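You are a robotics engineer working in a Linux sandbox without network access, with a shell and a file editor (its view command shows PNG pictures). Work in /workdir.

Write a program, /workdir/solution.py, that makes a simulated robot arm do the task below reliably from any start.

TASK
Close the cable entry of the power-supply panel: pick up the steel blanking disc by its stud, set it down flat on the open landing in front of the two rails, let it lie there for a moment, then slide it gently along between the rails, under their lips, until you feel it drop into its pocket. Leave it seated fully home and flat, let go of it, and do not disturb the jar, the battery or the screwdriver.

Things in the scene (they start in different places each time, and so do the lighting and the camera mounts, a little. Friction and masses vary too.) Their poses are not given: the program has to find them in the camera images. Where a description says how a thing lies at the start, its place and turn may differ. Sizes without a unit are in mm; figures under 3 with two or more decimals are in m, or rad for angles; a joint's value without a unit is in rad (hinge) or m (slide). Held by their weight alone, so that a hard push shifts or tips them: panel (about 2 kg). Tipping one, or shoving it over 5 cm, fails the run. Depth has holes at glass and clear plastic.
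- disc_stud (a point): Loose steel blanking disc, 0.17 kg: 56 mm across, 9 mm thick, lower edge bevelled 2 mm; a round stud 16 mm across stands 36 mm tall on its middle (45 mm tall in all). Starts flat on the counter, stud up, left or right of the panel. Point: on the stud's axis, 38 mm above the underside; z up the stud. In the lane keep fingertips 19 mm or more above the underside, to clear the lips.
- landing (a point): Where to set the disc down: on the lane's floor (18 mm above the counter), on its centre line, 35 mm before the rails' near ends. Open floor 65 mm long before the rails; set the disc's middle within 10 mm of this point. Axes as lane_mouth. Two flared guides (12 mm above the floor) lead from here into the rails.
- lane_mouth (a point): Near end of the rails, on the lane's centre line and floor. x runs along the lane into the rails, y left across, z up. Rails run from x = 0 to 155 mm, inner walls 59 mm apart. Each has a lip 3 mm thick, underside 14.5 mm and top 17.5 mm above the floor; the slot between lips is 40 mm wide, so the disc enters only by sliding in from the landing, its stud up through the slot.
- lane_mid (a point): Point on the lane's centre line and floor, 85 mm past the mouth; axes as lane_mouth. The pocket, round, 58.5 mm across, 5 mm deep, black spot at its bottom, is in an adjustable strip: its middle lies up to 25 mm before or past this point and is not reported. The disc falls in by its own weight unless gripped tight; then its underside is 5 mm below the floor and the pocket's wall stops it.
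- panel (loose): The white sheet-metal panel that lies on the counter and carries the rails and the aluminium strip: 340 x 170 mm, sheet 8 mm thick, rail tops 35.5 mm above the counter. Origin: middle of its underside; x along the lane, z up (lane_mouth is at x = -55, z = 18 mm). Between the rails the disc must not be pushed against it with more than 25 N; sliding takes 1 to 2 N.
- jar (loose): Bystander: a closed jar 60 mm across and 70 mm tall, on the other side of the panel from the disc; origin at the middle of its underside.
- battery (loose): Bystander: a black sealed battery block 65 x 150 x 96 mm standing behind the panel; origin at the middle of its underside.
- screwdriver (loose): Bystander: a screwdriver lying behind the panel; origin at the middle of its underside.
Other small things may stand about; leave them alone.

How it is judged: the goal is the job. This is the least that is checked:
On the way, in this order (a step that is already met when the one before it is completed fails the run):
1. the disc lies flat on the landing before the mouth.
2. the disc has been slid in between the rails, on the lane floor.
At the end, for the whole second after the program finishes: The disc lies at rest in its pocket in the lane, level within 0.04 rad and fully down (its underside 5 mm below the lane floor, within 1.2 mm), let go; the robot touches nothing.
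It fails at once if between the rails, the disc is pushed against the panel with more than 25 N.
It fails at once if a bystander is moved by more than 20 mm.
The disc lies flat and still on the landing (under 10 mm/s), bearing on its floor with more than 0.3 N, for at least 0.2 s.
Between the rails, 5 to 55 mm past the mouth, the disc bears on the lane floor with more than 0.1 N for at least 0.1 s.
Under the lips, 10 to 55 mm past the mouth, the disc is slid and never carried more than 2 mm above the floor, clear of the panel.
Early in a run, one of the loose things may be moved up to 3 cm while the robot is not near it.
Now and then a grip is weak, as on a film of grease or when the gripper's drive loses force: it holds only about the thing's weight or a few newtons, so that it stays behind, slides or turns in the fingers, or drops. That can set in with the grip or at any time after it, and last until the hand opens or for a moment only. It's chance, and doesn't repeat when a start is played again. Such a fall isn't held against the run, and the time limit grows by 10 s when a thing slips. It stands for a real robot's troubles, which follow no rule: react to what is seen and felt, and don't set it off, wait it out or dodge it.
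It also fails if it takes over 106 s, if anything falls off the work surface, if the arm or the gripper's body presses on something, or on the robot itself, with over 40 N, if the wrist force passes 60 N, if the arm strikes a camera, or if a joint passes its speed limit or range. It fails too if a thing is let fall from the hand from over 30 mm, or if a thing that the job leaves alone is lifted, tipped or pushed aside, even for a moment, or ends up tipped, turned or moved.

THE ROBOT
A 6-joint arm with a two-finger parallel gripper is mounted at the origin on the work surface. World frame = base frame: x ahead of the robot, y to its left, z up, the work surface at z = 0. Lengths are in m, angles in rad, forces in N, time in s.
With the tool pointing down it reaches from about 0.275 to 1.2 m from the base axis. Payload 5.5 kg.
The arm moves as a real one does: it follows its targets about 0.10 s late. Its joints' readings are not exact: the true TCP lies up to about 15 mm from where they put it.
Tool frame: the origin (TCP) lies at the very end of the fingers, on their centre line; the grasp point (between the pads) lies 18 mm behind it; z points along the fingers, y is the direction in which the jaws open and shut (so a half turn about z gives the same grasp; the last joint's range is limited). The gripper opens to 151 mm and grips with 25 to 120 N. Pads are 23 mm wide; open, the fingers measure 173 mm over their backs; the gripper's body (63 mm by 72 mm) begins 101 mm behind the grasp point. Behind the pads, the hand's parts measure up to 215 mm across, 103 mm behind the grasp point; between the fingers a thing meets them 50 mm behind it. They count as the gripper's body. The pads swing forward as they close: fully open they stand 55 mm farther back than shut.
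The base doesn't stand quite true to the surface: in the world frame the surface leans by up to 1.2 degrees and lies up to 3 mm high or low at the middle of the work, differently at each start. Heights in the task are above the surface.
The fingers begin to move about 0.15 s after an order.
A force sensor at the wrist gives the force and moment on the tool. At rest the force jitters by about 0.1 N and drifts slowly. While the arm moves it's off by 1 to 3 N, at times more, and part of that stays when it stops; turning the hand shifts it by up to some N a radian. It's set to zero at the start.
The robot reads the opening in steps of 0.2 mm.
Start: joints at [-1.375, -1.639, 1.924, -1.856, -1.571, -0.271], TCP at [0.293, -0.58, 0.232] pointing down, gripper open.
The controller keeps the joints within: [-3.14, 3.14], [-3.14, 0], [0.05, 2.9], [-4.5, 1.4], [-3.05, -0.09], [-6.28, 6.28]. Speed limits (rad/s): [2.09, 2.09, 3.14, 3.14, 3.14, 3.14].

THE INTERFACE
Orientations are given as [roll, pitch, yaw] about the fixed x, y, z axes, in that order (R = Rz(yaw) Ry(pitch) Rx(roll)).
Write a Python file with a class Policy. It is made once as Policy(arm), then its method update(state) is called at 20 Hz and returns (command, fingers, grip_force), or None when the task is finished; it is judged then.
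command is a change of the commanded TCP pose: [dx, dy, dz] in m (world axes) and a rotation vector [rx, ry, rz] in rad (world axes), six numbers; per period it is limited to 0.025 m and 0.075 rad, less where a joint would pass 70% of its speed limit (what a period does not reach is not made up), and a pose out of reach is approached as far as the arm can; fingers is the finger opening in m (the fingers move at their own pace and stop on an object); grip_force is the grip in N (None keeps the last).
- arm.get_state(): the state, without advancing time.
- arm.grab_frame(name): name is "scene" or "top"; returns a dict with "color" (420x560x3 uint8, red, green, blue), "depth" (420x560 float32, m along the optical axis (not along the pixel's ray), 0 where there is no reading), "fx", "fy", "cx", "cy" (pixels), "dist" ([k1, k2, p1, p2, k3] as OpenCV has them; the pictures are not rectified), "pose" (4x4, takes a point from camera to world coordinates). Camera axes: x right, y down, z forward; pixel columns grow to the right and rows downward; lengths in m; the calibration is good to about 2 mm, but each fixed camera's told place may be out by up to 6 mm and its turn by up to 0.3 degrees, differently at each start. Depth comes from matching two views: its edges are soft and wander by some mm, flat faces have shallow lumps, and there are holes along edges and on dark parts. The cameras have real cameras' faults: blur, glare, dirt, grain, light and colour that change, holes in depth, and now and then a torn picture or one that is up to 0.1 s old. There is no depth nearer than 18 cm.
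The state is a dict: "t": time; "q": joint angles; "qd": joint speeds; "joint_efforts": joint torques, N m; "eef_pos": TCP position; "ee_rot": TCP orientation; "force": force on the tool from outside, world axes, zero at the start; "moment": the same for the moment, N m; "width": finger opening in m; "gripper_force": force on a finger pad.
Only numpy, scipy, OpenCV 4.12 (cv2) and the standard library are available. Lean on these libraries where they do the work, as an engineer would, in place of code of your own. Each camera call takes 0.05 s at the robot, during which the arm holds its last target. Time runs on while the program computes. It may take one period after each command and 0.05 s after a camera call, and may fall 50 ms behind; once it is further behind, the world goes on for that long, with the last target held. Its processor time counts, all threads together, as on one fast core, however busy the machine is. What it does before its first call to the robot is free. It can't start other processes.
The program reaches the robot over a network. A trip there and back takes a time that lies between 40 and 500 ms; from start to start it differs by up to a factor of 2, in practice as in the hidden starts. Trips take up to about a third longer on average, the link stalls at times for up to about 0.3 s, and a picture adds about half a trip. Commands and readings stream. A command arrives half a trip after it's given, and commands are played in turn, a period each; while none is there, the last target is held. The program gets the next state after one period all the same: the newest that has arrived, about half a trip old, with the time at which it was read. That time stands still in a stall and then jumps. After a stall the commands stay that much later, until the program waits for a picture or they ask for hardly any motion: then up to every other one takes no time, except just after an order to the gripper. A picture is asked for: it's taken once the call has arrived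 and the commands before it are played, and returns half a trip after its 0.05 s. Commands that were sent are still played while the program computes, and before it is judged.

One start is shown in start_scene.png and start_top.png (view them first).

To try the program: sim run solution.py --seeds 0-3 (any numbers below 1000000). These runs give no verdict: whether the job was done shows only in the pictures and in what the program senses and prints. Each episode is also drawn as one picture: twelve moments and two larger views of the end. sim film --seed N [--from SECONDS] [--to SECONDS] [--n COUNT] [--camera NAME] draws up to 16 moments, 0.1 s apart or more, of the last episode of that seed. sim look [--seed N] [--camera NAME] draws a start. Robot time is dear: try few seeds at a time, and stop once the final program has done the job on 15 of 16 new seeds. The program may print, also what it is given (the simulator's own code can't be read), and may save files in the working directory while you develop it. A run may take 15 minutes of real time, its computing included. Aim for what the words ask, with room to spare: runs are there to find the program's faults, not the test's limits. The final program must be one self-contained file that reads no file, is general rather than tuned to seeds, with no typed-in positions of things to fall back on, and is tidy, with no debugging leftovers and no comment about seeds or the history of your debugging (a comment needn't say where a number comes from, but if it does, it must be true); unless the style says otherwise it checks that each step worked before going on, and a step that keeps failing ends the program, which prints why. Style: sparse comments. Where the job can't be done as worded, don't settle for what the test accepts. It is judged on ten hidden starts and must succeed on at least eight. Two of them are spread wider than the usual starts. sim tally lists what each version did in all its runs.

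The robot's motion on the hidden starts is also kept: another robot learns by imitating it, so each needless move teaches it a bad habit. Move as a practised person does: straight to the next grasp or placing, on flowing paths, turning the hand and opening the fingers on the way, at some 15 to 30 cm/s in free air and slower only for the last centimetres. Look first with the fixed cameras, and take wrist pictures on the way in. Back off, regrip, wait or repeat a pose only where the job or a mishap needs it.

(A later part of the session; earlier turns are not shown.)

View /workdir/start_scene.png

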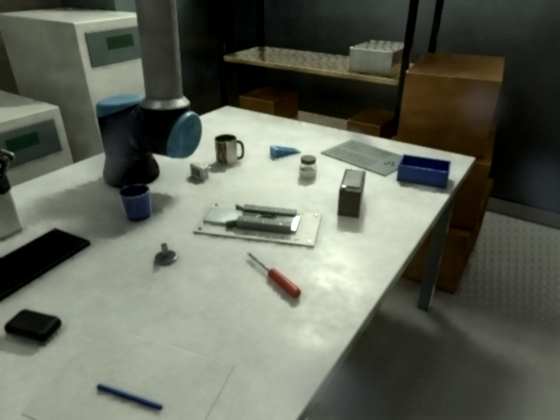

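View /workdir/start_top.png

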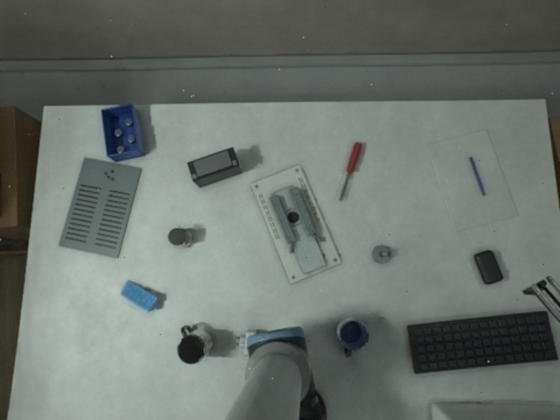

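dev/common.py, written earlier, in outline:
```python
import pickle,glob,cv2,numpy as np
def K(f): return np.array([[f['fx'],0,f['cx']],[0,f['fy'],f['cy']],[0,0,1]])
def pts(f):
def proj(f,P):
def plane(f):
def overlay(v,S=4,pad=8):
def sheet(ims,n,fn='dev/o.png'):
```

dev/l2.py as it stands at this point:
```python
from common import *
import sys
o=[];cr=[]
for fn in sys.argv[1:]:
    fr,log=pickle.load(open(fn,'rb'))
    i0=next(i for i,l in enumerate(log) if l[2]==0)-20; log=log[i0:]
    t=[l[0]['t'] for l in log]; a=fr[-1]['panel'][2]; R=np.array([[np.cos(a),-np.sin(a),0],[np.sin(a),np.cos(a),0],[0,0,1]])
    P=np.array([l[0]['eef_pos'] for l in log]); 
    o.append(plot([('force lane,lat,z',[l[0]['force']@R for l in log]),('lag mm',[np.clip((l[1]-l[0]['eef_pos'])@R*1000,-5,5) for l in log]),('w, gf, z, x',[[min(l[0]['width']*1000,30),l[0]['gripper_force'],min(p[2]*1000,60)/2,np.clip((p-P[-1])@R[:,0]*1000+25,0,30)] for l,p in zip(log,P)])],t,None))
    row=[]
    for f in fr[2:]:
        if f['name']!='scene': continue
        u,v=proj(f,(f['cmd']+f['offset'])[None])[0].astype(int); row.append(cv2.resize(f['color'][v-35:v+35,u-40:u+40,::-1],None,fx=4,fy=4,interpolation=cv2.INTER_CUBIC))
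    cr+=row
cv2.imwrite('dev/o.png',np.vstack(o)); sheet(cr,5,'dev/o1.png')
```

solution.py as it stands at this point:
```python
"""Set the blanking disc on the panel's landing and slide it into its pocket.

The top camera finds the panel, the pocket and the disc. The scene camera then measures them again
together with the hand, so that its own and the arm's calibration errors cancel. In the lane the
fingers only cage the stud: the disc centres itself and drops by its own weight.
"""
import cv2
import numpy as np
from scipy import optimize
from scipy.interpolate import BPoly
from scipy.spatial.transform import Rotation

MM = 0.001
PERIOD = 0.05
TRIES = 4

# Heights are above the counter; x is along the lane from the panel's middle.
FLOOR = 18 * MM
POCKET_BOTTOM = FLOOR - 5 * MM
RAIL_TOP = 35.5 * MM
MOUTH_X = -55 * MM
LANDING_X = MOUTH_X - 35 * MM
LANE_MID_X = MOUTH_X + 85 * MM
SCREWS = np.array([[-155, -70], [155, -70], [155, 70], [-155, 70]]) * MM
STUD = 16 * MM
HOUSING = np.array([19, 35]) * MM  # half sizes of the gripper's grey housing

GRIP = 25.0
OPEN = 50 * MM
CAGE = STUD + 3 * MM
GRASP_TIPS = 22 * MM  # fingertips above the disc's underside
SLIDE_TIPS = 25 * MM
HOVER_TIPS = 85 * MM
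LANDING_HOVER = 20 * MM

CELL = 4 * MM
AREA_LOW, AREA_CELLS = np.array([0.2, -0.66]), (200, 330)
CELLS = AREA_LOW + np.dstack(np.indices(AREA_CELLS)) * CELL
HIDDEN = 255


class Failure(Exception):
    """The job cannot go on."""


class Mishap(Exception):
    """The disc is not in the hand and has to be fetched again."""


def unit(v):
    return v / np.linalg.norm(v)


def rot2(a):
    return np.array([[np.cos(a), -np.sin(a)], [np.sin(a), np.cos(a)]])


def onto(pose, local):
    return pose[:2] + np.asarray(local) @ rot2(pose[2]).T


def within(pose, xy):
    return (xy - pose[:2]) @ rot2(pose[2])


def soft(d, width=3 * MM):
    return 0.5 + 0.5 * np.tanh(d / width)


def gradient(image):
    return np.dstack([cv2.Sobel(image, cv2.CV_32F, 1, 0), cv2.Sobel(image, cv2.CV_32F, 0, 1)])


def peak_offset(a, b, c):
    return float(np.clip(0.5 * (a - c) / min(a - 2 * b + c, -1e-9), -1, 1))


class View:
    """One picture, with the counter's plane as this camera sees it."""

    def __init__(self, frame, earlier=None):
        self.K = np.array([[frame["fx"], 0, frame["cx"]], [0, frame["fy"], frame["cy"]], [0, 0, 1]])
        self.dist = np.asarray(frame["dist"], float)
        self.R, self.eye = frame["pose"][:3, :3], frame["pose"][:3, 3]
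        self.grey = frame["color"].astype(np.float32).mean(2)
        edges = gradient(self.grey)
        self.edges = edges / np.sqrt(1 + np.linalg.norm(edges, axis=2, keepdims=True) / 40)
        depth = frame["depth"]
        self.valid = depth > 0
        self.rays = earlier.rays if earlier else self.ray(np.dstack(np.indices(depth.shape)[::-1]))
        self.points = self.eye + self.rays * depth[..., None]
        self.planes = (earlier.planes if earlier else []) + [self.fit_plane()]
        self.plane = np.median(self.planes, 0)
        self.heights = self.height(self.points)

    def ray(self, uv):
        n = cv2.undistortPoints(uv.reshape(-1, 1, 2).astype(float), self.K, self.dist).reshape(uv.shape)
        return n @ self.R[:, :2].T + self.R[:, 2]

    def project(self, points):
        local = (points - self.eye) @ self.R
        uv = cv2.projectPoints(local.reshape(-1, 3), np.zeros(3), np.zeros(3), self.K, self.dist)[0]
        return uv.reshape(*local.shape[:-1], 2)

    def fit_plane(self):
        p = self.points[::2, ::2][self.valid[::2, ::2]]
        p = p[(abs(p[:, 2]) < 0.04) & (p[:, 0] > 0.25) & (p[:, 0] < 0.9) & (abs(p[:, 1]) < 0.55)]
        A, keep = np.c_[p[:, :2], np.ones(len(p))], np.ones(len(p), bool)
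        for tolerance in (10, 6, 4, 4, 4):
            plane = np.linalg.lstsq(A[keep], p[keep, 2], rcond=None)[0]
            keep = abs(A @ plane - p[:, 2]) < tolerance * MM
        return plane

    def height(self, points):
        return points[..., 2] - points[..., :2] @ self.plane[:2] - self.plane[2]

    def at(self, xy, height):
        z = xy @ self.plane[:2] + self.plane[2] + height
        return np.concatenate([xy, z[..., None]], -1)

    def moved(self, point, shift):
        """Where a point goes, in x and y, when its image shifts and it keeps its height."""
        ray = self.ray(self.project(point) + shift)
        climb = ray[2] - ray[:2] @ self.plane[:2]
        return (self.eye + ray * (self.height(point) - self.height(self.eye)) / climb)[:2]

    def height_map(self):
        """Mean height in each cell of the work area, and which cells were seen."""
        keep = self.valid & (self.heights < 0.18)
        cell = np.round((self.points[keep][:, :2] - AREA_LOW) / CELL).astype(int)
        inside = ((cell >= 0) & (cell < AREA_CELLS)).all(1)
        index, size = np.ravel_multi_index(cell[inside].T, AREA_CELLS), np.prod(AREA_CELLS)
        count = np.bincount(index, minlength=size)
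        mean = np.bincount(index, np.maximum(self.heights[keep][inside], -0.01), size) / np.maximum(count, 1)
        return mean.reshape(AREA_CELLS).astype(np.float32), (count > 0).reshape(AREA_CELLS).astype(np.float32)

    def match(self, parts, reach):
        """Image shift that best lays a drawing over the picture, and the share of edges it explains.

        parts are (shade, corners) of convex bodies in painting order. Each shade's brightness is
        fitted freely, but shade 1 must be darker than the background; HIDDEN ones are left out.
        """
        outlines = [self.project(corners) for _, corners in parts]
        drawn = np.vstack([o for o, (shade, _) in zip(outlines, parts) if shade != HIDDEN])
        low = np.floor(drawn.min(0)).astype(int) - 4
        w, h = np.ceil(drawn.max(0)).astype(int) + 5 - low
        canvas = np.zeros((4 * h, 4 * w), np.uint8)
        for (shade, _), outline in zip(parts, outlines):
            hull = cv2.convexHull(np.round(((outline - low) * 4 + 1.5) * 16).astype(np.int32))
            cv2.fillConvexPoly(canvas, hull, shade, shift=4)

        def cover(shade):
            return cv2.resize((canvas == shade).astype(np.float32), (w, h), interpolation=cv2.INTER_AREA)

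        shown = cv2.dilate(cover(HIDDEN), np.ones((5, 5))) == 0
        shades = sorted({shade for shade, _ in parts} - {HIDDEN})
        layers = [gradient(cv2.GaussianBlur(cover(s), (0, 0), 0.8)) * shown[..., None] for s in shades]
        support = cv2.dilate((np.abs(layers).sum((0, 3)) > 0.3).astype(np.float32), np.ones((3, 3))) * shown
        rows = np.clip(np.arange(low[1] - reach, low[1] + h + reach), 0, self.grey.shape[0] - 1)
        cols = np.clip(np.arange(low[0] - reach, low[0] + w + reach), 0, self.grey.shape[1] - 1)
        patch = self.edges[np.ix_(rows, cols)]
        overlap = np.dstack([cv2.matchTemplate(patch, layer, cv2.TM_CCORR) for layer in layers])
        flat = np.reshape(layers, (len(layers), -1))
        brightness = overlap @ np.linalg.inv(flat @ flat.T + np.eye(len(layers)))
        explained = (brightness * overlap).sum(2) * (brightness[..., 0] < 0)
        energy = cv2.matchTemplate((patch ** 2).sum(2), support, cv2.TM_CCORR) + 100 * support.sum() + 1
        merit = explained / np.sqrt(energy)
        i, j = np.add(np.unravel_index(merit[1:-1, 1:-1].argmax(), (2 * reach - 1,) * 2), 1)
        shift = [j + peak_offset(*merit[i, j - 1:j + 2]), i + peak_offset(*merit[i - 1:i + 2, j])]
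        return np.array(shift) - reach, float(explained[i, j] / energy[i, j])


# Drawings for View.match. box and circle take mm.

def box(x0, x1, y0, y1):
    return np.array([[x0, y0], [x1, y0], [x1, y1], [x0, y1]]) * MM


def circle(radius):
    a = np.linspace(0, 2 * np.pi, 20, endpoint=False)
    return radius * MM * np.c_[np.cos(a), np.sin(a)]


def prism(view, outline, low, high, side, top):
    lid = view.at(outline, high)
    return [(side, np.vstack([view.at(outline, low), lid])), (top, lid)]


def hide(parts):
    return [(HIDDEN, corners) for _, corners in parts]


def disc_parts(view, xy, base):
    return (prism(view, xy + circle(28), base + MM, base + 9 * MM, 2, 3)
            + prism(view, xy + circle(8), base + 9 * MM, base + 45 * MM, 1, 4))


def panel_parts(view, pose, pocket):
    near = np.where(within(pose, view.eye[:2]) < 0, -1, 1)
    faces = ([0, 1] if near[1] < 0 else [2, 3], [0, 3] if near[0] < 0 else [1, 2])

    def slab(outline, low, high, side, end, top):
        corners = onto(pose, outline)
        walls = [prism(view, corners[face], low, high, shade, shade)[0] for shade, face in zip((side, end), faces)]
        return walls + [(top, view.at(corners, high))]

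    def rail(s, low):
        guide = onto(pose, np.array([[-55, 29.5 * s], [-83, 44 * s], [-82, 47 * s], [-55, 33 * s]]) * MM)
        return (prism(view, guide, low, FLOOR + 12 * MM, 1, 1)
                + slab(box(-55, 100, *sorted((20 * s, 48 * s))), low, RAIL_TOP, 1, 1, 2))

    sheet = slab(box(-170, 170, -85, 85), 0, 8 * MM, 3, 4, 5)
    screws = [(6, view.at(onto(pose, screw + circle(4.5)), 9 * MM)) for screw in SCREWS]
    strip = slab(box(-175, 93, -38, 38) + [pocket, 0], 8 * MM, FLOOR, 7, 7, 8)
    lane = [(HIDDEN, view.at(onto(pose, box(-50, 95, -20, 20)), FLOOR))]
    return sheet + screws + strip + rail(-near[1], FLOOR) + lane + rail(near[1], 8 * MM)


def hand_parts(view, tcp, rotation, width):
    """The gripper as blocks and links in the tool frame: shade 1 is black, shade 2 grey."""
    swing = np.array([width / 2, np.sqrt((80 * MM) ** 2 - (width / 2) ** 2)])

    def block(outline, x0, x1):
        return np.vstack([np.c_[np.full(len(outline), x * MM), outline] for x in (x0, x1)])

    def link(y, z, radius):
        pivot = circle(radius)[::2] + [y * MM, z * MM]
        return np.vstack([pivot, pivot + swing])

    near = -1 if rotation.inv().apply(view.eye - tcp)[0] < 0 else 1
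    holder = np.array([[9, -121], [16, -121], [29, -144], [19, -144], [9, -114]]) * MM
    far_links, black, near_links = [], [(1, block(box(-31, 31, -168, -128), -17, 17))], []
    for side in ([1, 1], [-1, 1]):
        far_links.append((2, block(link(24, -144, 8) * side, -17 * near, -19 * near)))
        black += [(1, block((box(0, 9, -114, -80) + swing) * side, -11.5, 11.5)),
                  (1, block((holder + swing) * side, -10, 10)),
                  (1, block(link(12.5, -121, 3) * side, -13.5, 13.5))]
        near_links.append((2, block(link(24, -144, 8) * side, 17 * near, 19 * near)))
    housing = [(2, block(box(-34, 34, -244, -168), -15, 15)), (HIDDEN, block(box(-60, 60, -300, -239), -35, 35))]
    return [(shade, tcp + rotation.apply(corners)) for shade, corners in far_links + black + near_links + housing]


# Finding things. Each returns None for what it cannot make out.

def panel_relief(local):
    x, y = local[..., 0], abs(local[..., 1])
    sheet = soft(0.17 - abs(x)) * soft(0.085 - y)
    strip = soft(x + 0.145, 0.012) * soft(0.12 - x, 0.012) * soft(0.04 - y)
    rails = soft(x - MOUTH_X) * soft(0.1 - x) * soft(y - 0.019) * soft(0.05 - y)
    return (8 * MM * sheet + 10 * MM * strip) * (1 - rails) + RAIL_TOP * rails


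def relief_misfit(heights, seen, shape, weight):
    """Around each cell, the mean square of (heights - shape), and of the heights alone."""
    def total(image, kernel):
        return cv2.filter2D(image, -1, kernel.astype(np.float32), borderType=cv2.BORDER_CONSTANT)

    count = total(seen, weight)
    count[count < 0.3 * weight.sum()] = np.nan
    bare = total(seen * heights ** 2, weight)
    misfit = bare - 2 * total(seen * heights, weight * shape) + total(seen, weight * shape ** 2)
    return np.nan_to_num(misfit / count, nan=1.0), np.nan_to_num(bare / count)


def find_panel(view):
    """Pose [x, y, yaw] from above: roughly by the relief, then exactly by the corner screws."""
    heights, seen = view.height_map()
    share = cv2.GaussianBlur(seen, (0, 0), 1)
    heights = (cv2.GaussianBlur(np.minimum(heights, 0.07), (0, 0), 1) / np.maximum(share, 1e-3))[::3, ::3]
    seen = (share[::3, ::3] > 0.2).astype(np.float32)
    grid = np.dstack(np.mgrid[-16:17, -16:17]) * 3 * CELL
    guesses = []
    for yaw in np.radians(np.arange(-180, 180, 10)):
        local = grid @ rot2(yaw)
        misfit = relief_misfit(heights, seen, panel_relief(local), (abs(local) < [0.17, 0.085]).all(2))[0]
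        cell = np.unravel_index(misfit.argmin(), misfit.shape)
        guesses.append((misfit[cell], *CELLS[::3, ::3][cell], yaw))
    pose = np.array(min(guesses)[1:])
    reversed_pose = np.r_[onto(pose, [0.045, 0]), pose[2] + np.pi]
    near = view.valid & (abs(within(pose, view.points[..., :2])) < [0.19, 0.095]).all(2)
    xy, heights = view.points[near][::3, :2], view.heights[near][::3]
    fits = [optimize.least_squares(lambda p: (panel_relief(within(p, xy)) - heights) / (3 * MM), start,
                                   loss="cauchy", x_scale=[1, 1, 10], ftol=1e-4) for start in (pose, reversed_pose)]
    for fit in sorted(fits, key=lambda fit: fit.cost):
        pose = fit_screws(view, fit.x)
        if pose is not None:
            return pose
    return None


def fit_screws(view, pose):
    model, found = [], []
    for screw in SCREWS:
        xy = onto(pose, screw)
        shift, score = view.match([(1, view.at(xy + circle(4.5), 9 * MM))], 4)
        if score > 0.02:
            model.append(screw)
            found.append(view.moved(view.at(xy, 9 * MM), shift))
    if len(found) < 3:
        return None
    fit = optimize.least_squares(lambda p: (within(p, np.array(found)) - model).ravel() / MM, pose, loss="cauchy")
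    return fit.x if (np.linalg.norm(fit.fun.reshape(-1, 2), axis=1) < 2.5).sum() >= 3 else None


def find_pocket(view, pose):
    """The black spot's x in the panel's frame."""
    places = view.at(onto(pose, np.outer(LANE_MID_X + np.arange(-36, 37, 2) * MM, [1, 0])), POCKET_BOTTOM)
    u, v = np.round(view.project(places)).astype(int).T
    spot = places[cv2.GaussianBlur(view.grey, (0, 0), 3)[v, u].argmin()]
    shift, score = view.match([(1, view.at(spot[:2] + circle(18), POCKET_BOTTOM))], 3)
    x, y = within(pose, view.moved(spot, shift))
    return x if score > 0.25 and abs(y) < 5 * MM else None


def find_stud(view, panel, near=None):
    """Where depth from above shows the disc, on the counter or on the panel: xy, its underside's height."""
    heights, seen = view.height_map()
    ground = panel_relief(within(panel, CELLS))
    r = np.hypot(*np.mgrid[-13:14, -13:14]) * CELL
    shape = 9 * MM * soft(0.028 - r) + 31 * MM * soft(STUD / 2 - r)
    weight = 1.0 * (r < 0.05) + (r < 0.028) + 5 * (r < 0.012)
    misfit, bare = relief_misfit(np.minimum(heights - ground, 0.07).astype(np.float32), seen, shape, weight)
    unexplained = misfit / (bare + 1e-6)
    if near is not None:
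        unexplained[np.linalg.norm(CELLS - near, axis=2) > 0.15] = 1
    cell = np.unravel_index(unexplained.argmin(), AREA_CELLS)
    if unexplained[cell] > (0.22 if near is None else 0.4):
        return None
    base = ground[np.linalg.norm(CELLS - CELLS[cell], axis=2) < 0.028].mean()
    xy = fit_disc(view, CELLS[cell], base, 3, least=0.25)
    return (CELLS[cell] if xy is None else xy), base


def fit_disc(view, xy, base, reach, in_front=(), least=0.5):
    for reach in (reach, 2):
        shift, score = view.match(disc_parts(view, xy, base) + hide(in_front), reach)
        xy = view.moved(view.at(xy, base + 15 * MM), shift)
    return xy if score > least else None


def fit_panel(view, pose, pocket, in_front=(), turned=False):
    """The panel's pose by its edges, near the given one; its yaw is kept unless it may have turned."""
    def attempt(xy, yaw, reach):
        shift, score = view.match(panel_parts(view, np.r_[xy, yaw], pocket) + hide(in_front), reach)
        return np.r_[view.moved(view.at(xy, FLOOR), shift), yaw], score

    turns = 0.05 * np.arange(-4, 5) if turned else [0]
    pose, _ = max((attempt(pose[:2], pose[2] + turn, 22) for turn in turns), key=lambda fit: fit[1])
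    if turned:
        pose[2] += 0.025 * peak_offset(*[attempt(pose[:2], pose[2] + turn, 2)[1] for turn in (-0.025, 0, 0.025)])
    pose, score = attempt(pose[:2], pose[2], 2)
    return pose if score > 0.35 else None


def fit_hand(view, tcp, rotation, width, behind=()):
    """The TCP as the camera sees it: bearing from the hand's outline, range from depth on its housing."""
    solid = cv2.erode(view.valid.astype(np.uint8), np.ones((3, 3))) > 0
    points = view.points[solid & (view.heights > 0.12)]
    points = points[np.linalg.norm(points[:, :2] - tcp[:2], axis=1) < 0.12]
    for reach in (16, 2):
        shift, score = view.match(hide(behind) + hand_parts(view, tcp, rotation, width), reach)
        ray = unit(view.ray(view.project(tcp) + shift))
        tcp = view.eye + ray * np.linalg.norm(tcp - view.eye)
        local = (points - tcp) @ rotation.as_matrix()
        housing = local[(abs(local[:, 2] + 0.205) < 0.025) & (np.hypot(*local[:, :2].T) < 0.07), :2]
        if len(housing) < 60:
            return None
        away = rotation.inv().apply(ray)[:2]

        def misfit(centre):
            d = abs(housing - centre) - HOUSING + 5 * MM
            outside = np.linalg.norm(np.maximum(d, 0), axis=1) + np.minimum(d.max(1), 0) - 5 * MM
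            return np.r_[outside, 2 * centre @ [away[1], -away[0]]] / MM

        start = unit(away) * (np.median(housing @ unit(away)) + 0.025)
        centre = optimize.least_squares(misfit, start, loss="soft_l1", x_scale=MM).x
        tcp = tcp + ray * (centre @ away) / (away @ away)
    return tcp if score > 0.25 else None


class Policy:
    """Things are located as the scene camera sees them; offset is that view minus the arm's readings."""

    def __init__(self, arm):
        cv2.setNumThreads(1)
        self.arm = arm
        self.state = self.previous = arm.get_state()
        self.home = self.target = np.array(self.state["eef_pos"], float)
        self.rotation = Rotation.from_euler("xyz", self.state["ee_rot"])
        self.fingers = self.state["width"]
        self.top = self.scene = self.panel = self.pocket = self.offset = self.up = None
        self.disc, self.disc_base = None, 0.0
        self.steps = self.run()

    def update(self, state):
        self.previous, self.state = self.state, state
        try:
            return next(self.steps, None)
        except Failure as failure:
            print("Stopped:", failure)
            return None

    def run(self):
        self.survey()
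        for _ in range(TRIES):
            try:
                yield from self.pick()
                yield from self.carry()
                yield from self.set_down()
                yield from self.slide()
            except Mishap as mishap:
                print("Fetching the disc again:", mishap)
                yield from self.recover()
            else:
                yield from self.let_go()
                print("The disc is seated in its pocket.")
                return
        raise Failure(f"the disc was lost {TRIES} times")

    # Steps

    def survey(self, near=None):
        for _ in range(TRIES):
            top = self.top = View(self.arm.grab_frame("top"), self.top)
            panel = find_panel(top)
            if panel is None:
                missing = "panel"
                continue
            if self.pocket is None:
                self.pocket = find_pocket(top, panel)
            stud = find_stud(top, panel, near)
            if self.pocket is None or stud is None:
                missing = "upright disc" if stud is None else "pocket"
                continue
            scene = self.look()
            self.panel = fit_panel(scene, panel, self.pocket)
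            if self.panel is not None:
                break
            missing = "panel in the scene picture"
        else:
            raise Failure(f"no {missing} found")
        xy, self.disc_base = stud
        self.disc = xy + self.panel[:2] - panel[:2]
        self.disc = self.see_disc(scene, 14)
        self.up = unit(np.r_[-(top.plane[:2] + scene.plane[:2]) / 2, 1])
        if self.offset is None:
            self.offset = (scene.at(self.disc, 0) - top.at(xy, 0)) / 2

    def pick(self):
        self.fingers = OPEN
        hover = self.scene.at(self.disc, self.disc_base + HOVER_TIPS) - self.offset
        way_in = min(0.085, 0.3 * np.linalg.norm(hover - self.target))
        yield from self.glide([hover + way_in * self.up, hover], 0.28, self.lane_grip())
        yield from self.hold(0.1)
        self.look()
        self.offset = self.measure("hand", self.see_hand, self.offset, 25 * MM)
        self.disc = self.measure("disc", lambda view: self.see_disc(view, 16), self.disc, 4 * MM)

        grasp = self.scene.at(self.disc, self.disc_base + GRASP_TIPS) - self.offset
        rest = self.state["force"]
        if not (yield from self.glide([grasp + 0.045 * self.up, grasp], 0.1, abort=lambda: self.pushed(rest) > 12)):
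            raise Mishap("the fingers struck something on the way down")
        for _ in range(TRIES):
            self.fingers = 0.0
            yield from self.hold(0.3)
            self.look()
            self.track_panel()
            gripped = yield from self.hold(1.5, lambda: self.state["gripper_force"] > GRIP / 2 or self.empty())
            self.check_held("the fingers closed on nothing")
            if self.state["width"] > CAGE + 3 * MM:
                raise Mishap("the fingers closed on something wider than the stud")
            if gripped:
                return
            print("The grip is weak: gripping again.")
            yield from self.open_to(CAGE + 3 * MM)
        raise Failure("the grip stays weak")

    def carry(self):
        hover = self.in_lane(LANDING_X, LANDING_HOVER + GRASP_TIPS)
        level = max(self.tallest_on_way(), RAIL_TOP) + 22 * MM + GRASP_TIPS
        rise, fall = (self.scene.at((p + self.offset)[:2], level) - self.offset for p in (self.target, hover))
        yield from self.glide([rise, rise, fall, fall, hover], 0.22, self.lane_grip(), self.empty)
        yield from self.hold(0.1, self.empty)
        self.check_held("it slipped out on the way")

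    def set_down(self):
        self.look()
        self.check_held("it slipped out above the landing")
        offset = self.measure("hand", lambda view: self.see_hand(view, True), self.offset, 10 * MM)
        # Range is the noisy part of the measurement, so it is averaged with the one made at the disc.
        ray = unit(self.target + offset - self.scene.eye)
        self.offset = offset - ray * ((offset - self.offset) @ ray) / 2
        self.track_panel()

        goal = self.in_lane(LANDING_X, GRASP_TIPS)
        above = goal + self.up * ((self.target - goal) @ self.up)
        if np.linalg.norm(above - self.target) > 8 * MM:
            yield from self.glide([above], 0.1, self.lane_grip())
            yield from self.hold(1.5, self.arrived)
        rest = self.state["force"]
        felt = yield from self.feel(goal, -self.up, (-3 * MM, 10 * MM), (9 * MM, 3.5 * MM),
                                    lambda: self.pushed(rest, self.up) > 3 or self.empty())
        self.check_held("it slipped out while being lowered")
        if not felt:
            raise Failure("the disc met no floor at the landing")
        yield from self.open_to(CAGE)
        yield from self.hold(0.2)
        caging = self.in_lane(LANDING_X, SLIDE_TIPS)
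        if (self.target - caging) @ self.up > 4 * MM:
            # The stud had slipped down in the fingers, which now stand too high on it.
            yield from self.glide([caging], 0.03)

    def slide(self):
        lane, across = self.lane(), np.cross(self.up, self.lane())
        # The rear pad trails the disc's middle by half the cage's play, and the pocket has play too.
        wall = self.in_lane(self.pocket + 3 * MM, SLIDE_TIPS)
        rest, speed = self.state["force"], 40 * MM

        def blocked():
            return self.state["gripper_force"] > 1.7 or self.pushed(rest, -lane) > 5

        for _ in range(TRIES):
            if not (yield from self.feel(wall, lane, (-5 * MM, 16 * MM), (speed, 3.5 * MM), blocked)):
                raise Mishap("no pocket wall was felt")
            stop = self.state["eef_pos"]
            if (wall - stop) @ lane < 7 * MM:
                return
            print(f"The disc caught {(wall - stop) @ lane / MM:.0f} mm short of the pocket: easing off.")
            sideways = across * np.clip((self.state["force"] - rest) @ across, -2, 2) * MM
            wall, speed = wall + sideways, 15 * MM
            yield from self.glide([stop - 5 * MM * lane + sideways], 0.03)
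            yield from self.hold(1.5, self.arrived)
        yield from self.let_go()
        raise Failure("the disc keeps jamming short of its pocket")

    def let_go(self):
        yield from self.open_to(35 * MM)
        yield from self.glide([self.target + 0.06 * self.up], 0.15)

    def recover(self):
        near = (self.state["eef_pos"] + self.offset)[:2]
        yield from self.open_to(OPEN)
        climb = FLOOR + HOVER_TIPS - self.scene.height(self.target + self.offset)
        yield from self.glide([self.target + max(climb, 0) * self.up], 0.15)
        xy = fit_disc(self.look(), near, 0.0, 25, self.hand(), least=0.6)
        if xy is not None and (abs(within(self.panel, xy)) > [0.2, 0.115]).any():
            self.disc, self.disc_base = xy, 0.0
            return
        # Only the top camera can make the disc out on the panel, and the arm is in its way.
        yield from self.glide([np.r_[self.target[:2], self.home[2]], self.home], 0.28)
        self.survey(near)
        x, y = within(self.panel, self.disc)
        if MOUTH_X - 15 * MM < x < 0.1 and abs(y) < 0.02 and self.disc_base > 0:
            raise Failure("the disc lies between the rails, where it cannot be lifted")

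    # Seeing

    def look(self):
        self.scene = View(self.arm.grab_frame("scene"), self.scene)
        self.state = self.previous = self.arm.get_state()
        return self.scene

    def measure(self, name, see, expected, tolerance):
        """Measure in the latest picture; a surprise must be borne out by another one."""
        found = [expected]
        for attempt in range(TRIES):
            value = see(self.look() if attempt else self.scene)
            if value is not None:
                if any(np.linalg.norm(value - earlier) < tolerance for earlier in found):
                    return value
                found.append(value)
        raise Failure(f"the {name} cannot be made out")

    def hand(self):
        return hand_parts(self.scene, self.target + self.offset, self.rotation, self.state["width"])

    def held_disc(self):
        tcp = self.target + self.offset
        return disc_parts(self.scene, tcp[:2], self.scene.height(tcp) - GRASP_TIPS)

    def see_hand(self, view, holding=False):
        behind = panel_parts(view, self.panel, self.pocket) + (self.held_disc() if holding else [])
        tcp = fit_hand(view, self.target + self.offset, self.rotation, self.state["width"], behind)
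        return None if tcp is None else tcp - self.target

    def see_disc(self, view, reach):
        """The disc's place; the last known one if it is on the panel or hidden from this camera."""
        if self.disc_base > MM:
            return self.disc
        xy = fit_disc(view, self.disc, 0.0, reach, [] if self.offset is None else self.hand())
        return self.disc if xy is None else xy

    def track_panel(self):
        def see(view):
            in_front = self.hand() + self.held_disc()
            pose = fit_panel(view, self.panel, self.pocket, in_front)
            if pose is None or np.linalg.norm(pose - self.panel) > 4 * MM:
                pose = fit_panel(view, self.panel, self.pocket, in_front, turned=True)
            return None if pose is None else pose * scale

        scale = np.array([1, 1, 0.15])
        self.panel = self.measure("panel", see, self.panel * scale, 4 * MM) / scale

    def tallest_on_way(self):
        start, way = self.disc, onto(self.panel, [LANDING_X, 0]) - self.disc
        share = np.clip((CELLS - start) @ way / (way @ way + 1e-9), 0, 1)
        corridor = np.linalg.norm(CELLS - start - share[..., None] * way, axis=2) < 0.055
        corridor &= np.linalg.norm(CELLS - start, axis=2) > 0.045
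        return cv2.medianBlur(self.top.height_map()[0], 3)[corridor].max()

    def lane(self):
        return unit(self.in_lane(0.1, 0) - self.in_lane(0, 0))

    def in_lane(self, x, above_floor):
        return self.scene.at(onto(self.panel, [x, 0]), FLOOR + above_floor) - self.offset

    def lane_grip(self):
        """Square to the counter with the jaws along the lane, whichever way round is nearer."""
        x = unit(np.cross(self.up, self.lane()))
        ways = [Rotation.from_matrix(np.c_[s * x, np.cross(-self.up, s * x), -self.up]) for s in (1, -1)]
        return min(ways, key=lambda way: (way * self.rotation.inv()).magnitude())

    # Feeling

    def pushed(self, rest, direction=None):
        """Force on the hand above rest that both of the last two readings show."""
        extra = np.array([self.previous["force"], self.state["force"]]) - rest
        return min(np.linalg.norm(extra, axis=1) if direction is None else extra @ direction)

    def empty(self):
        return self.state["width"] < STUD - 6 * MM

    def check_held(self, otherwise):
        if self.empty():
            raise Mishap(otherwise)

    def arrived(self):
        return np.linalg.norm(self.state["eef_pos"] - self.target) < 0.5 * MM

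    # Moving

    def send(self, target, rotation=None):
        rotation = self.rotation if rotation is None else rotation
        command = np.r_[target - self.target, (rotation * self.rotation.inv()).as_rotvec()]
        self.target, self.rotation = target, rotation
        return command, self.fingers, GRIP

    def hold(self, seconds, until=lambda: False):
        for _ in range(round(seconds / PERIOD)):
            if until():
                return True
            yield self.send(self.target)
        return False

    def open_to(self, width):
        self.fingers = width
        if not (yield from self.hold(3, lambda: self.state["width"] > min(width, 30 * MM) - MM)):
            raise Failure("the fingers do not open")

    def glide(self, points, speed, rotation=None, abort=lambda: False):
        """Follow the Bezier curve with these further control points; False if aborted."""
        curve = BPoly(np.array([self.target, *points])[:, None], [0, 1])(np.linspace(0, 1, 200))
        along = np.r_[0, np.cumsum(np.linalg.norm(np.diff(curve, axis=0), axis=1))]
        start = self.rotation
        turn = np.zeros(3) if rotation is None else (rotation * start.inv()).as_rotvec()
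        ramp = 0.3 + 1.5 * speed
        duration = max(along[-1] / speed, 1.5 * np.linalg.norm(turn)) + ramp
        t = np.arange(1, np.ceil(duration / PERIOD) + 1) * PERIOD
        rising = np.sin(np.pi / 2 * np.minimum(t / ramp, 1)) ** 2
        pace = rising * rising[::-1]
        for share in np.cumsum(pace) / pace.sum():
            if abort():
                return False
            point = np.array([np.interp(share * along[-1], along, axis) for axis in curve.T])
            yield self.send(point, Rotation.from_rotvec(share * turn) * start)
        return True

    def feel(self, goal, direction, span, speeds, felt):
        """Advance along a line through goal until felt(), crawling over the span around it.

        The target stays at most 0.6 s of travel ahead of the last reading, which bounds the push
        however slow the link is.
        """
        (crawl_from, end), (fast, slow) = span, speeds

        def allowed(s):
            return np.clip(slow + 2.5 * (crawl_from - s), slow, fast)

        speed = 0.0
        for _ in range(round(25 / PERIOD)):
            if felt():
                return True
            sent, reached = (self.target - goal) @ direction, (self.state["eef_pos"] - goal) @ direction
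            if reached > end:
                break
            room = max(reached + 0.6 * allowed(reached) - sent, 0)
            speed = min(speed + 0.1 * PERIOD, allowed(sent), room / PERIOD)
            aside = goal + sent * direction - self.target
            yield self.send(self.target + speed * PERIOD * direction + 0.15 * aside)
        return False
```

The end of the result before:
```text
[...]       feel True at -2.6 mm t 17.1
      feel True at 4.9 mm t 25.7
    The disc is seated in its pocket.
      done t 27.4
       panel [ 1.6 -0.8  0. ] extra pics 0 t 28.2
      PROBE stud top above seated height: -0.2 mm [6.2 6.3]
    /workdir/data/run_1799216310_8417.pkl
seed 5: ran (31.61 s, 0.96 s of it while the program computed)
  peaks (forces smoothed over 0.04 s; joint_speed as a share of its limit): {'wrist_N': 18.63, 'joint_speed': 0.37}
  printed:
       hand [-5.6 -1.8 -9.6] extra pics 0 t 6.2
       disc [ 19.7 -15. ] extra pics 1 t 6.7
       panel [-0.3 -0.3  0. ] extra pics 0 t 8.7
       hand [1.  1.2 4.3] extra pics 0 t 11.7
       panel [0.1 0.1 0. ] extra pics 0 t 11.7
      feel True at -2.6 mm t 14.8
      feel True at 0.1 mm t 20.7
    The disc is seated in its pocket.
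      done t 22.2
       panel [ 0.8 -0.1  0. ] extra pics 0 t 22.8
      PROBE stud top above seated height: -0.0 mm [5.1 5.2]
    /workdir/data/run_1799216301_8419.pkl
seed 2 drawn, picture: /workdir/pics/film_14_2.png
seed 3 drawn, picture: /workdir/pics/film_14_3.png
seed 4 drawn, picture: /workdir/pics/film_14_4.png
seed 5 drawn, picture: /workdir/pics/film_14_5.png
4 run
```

```bash
cd /workdir; sed -i "s/plot(\[('force lane,lat,z',\[l\[0\]\['force'\]@R for l in log\]),('lag mm'.*log\]),('w, gf/plot([('force lane,lat,z',[l[0]['force']@R for l in log]),('w, gf/; s/min(p\[2\]\*1000,60)\/2,/min(p[2]*1000,90)\/3,/" dev/l2.py; python3 dev/l2.py data/run_*
```

View /workdir/dev/o.png

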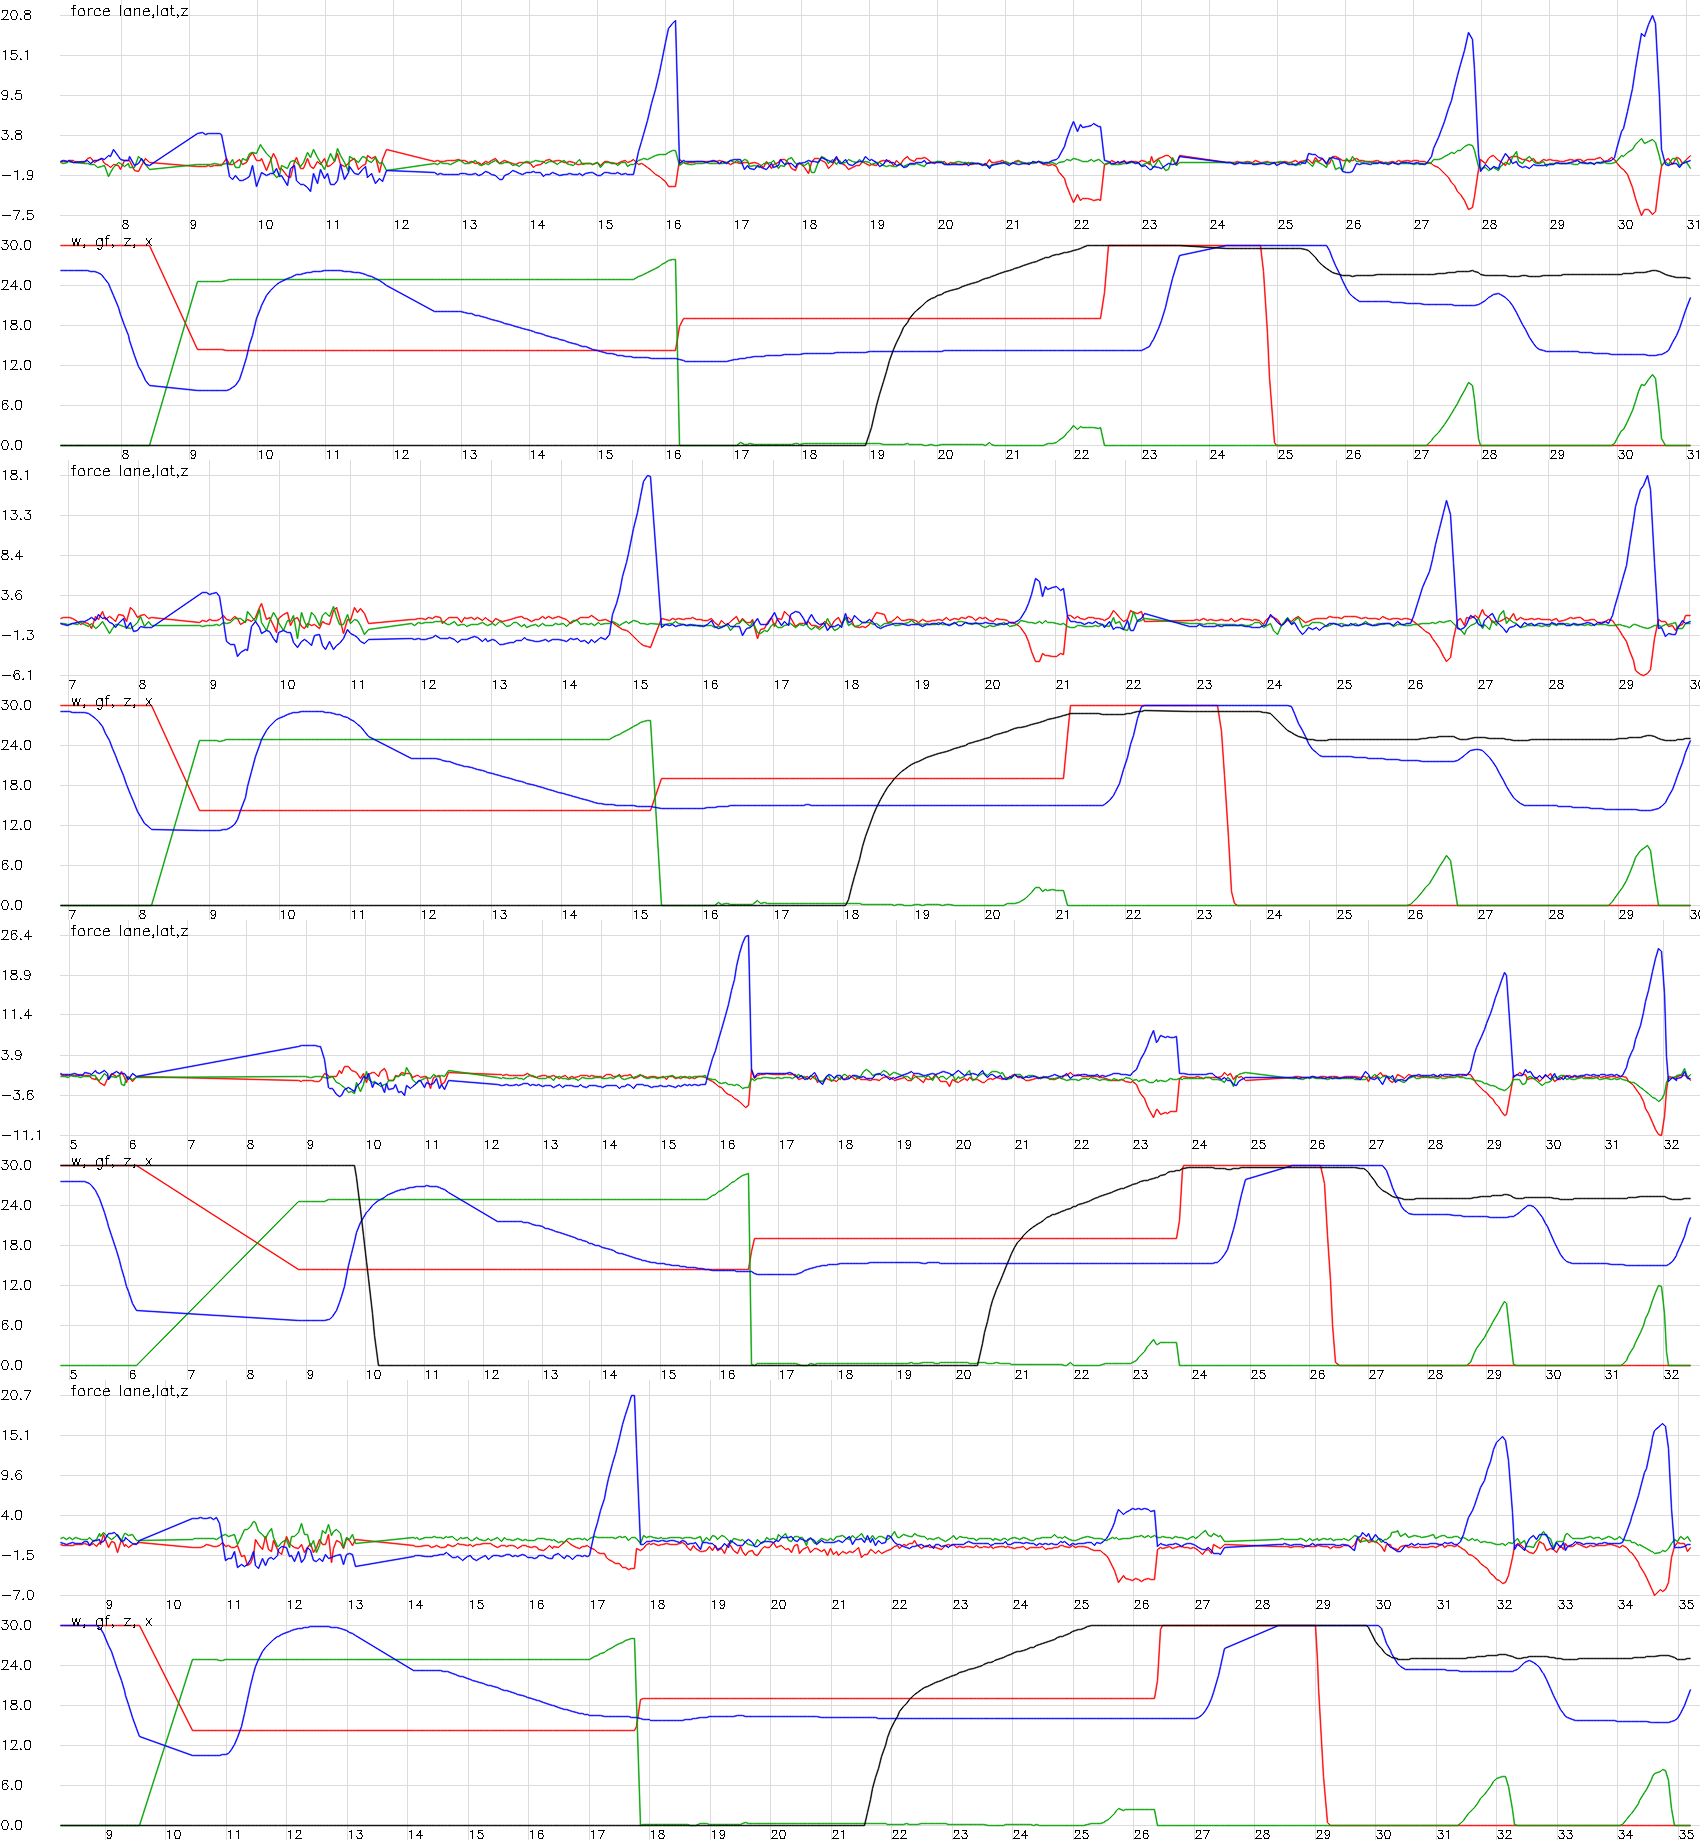

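```bash
cd /workdir; cat > dev/sol.py <<'E'
src=open('/workdir/solution.py').read().replace("        return np.array(shift) - reach, float","        self.dbg=(canvas,low,np.array(shift)-reach); self.sc=float(explained[i, j] / energy[i, j])\n        return np.array(shift) - reach, float")
exec(src)
E
cat > dev/b2.py <<'E'
from sol import *
from common import overlay,sheet,pickle,glob
import sys
np.set_printoptions(precision=1,suppress=True,linewidth=200)
ims=[]
for fn in sys.argv[1:]:
    fr,log=pickle.load(open(fn,'rb')); v=None; V=[]
    fr=[f for f in fr if f['name']=='scene']
    for f in fr: v=View(f,v); V.append(v)
    P=fr[-1]['panel']; poc=fr[-1]['pocket']; d=None; print(fn,'yaw',np.degrees(P[2]).round())
    for k,(f,v) in enumerate(zip(fr,V)):
        v.plane=V[-1].plane
        if k==0: continue
        R=Rotation.from_matrix(f['rot']); w=f['st']['width']; t=f['cmd']+f['offset']; h=v.height(t)
        t=fit_hand(v,t,R,w,panel_parts(v,P,poc)+(disc_parts(v,t[:2],h-.022) if w<.02 else [])); s=v.sc
        hp=hand_parts(v,t,R,w)
        if k==1:
            v.match(hp,2); o=overlay(v); ims.append(cv2.resize(o[-200:],None,fx=2,fy=2))
        msg=''
        if h<.04:
            d=fit_disc(v,t[:2],0,2,hp,0); a=unit((t-v.eye)[:2]); msg='disc-hand lane %s view-away %.1f cos %.2f sc %.2f'%((d-t[:2])@rot2(P[2])*1000,(d-t[:2])@a*1000,a@rot2(P[2])[:,0],v.sc); ims.append(cv2.resize(overlay(v),None,fx=2,fy=2))
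        print(' ',k,'w %.1f off'%(w*1000),(t-f['cmd'])*1000,'%.2f'%s,'h %.1f'%(v.height(t)*1000),msg)
sheet(ims,5)
E
python3 dev/b2.py data/run_*
```

View /workdir/dev/o.png

```text
data/run_1799216301_8415.pkl yaw 4.0
  1 w 50.1 off [-3.4 -8.4 -8.7] 0.55 h 75.9 
  2 w 50.1 off [-2.6 -9.5 -8.2] 0.54 h 76.3 
Traceback (most recent call last):
  File "/workdir/dev/b2.py", line 16, in <module>
    hp=hand_parts(v,t,R,w)
  File "<string>", line 231, in hand_parts
TypeError: unsupported operand type(s) for -: 'float' and 'NoneType'
```

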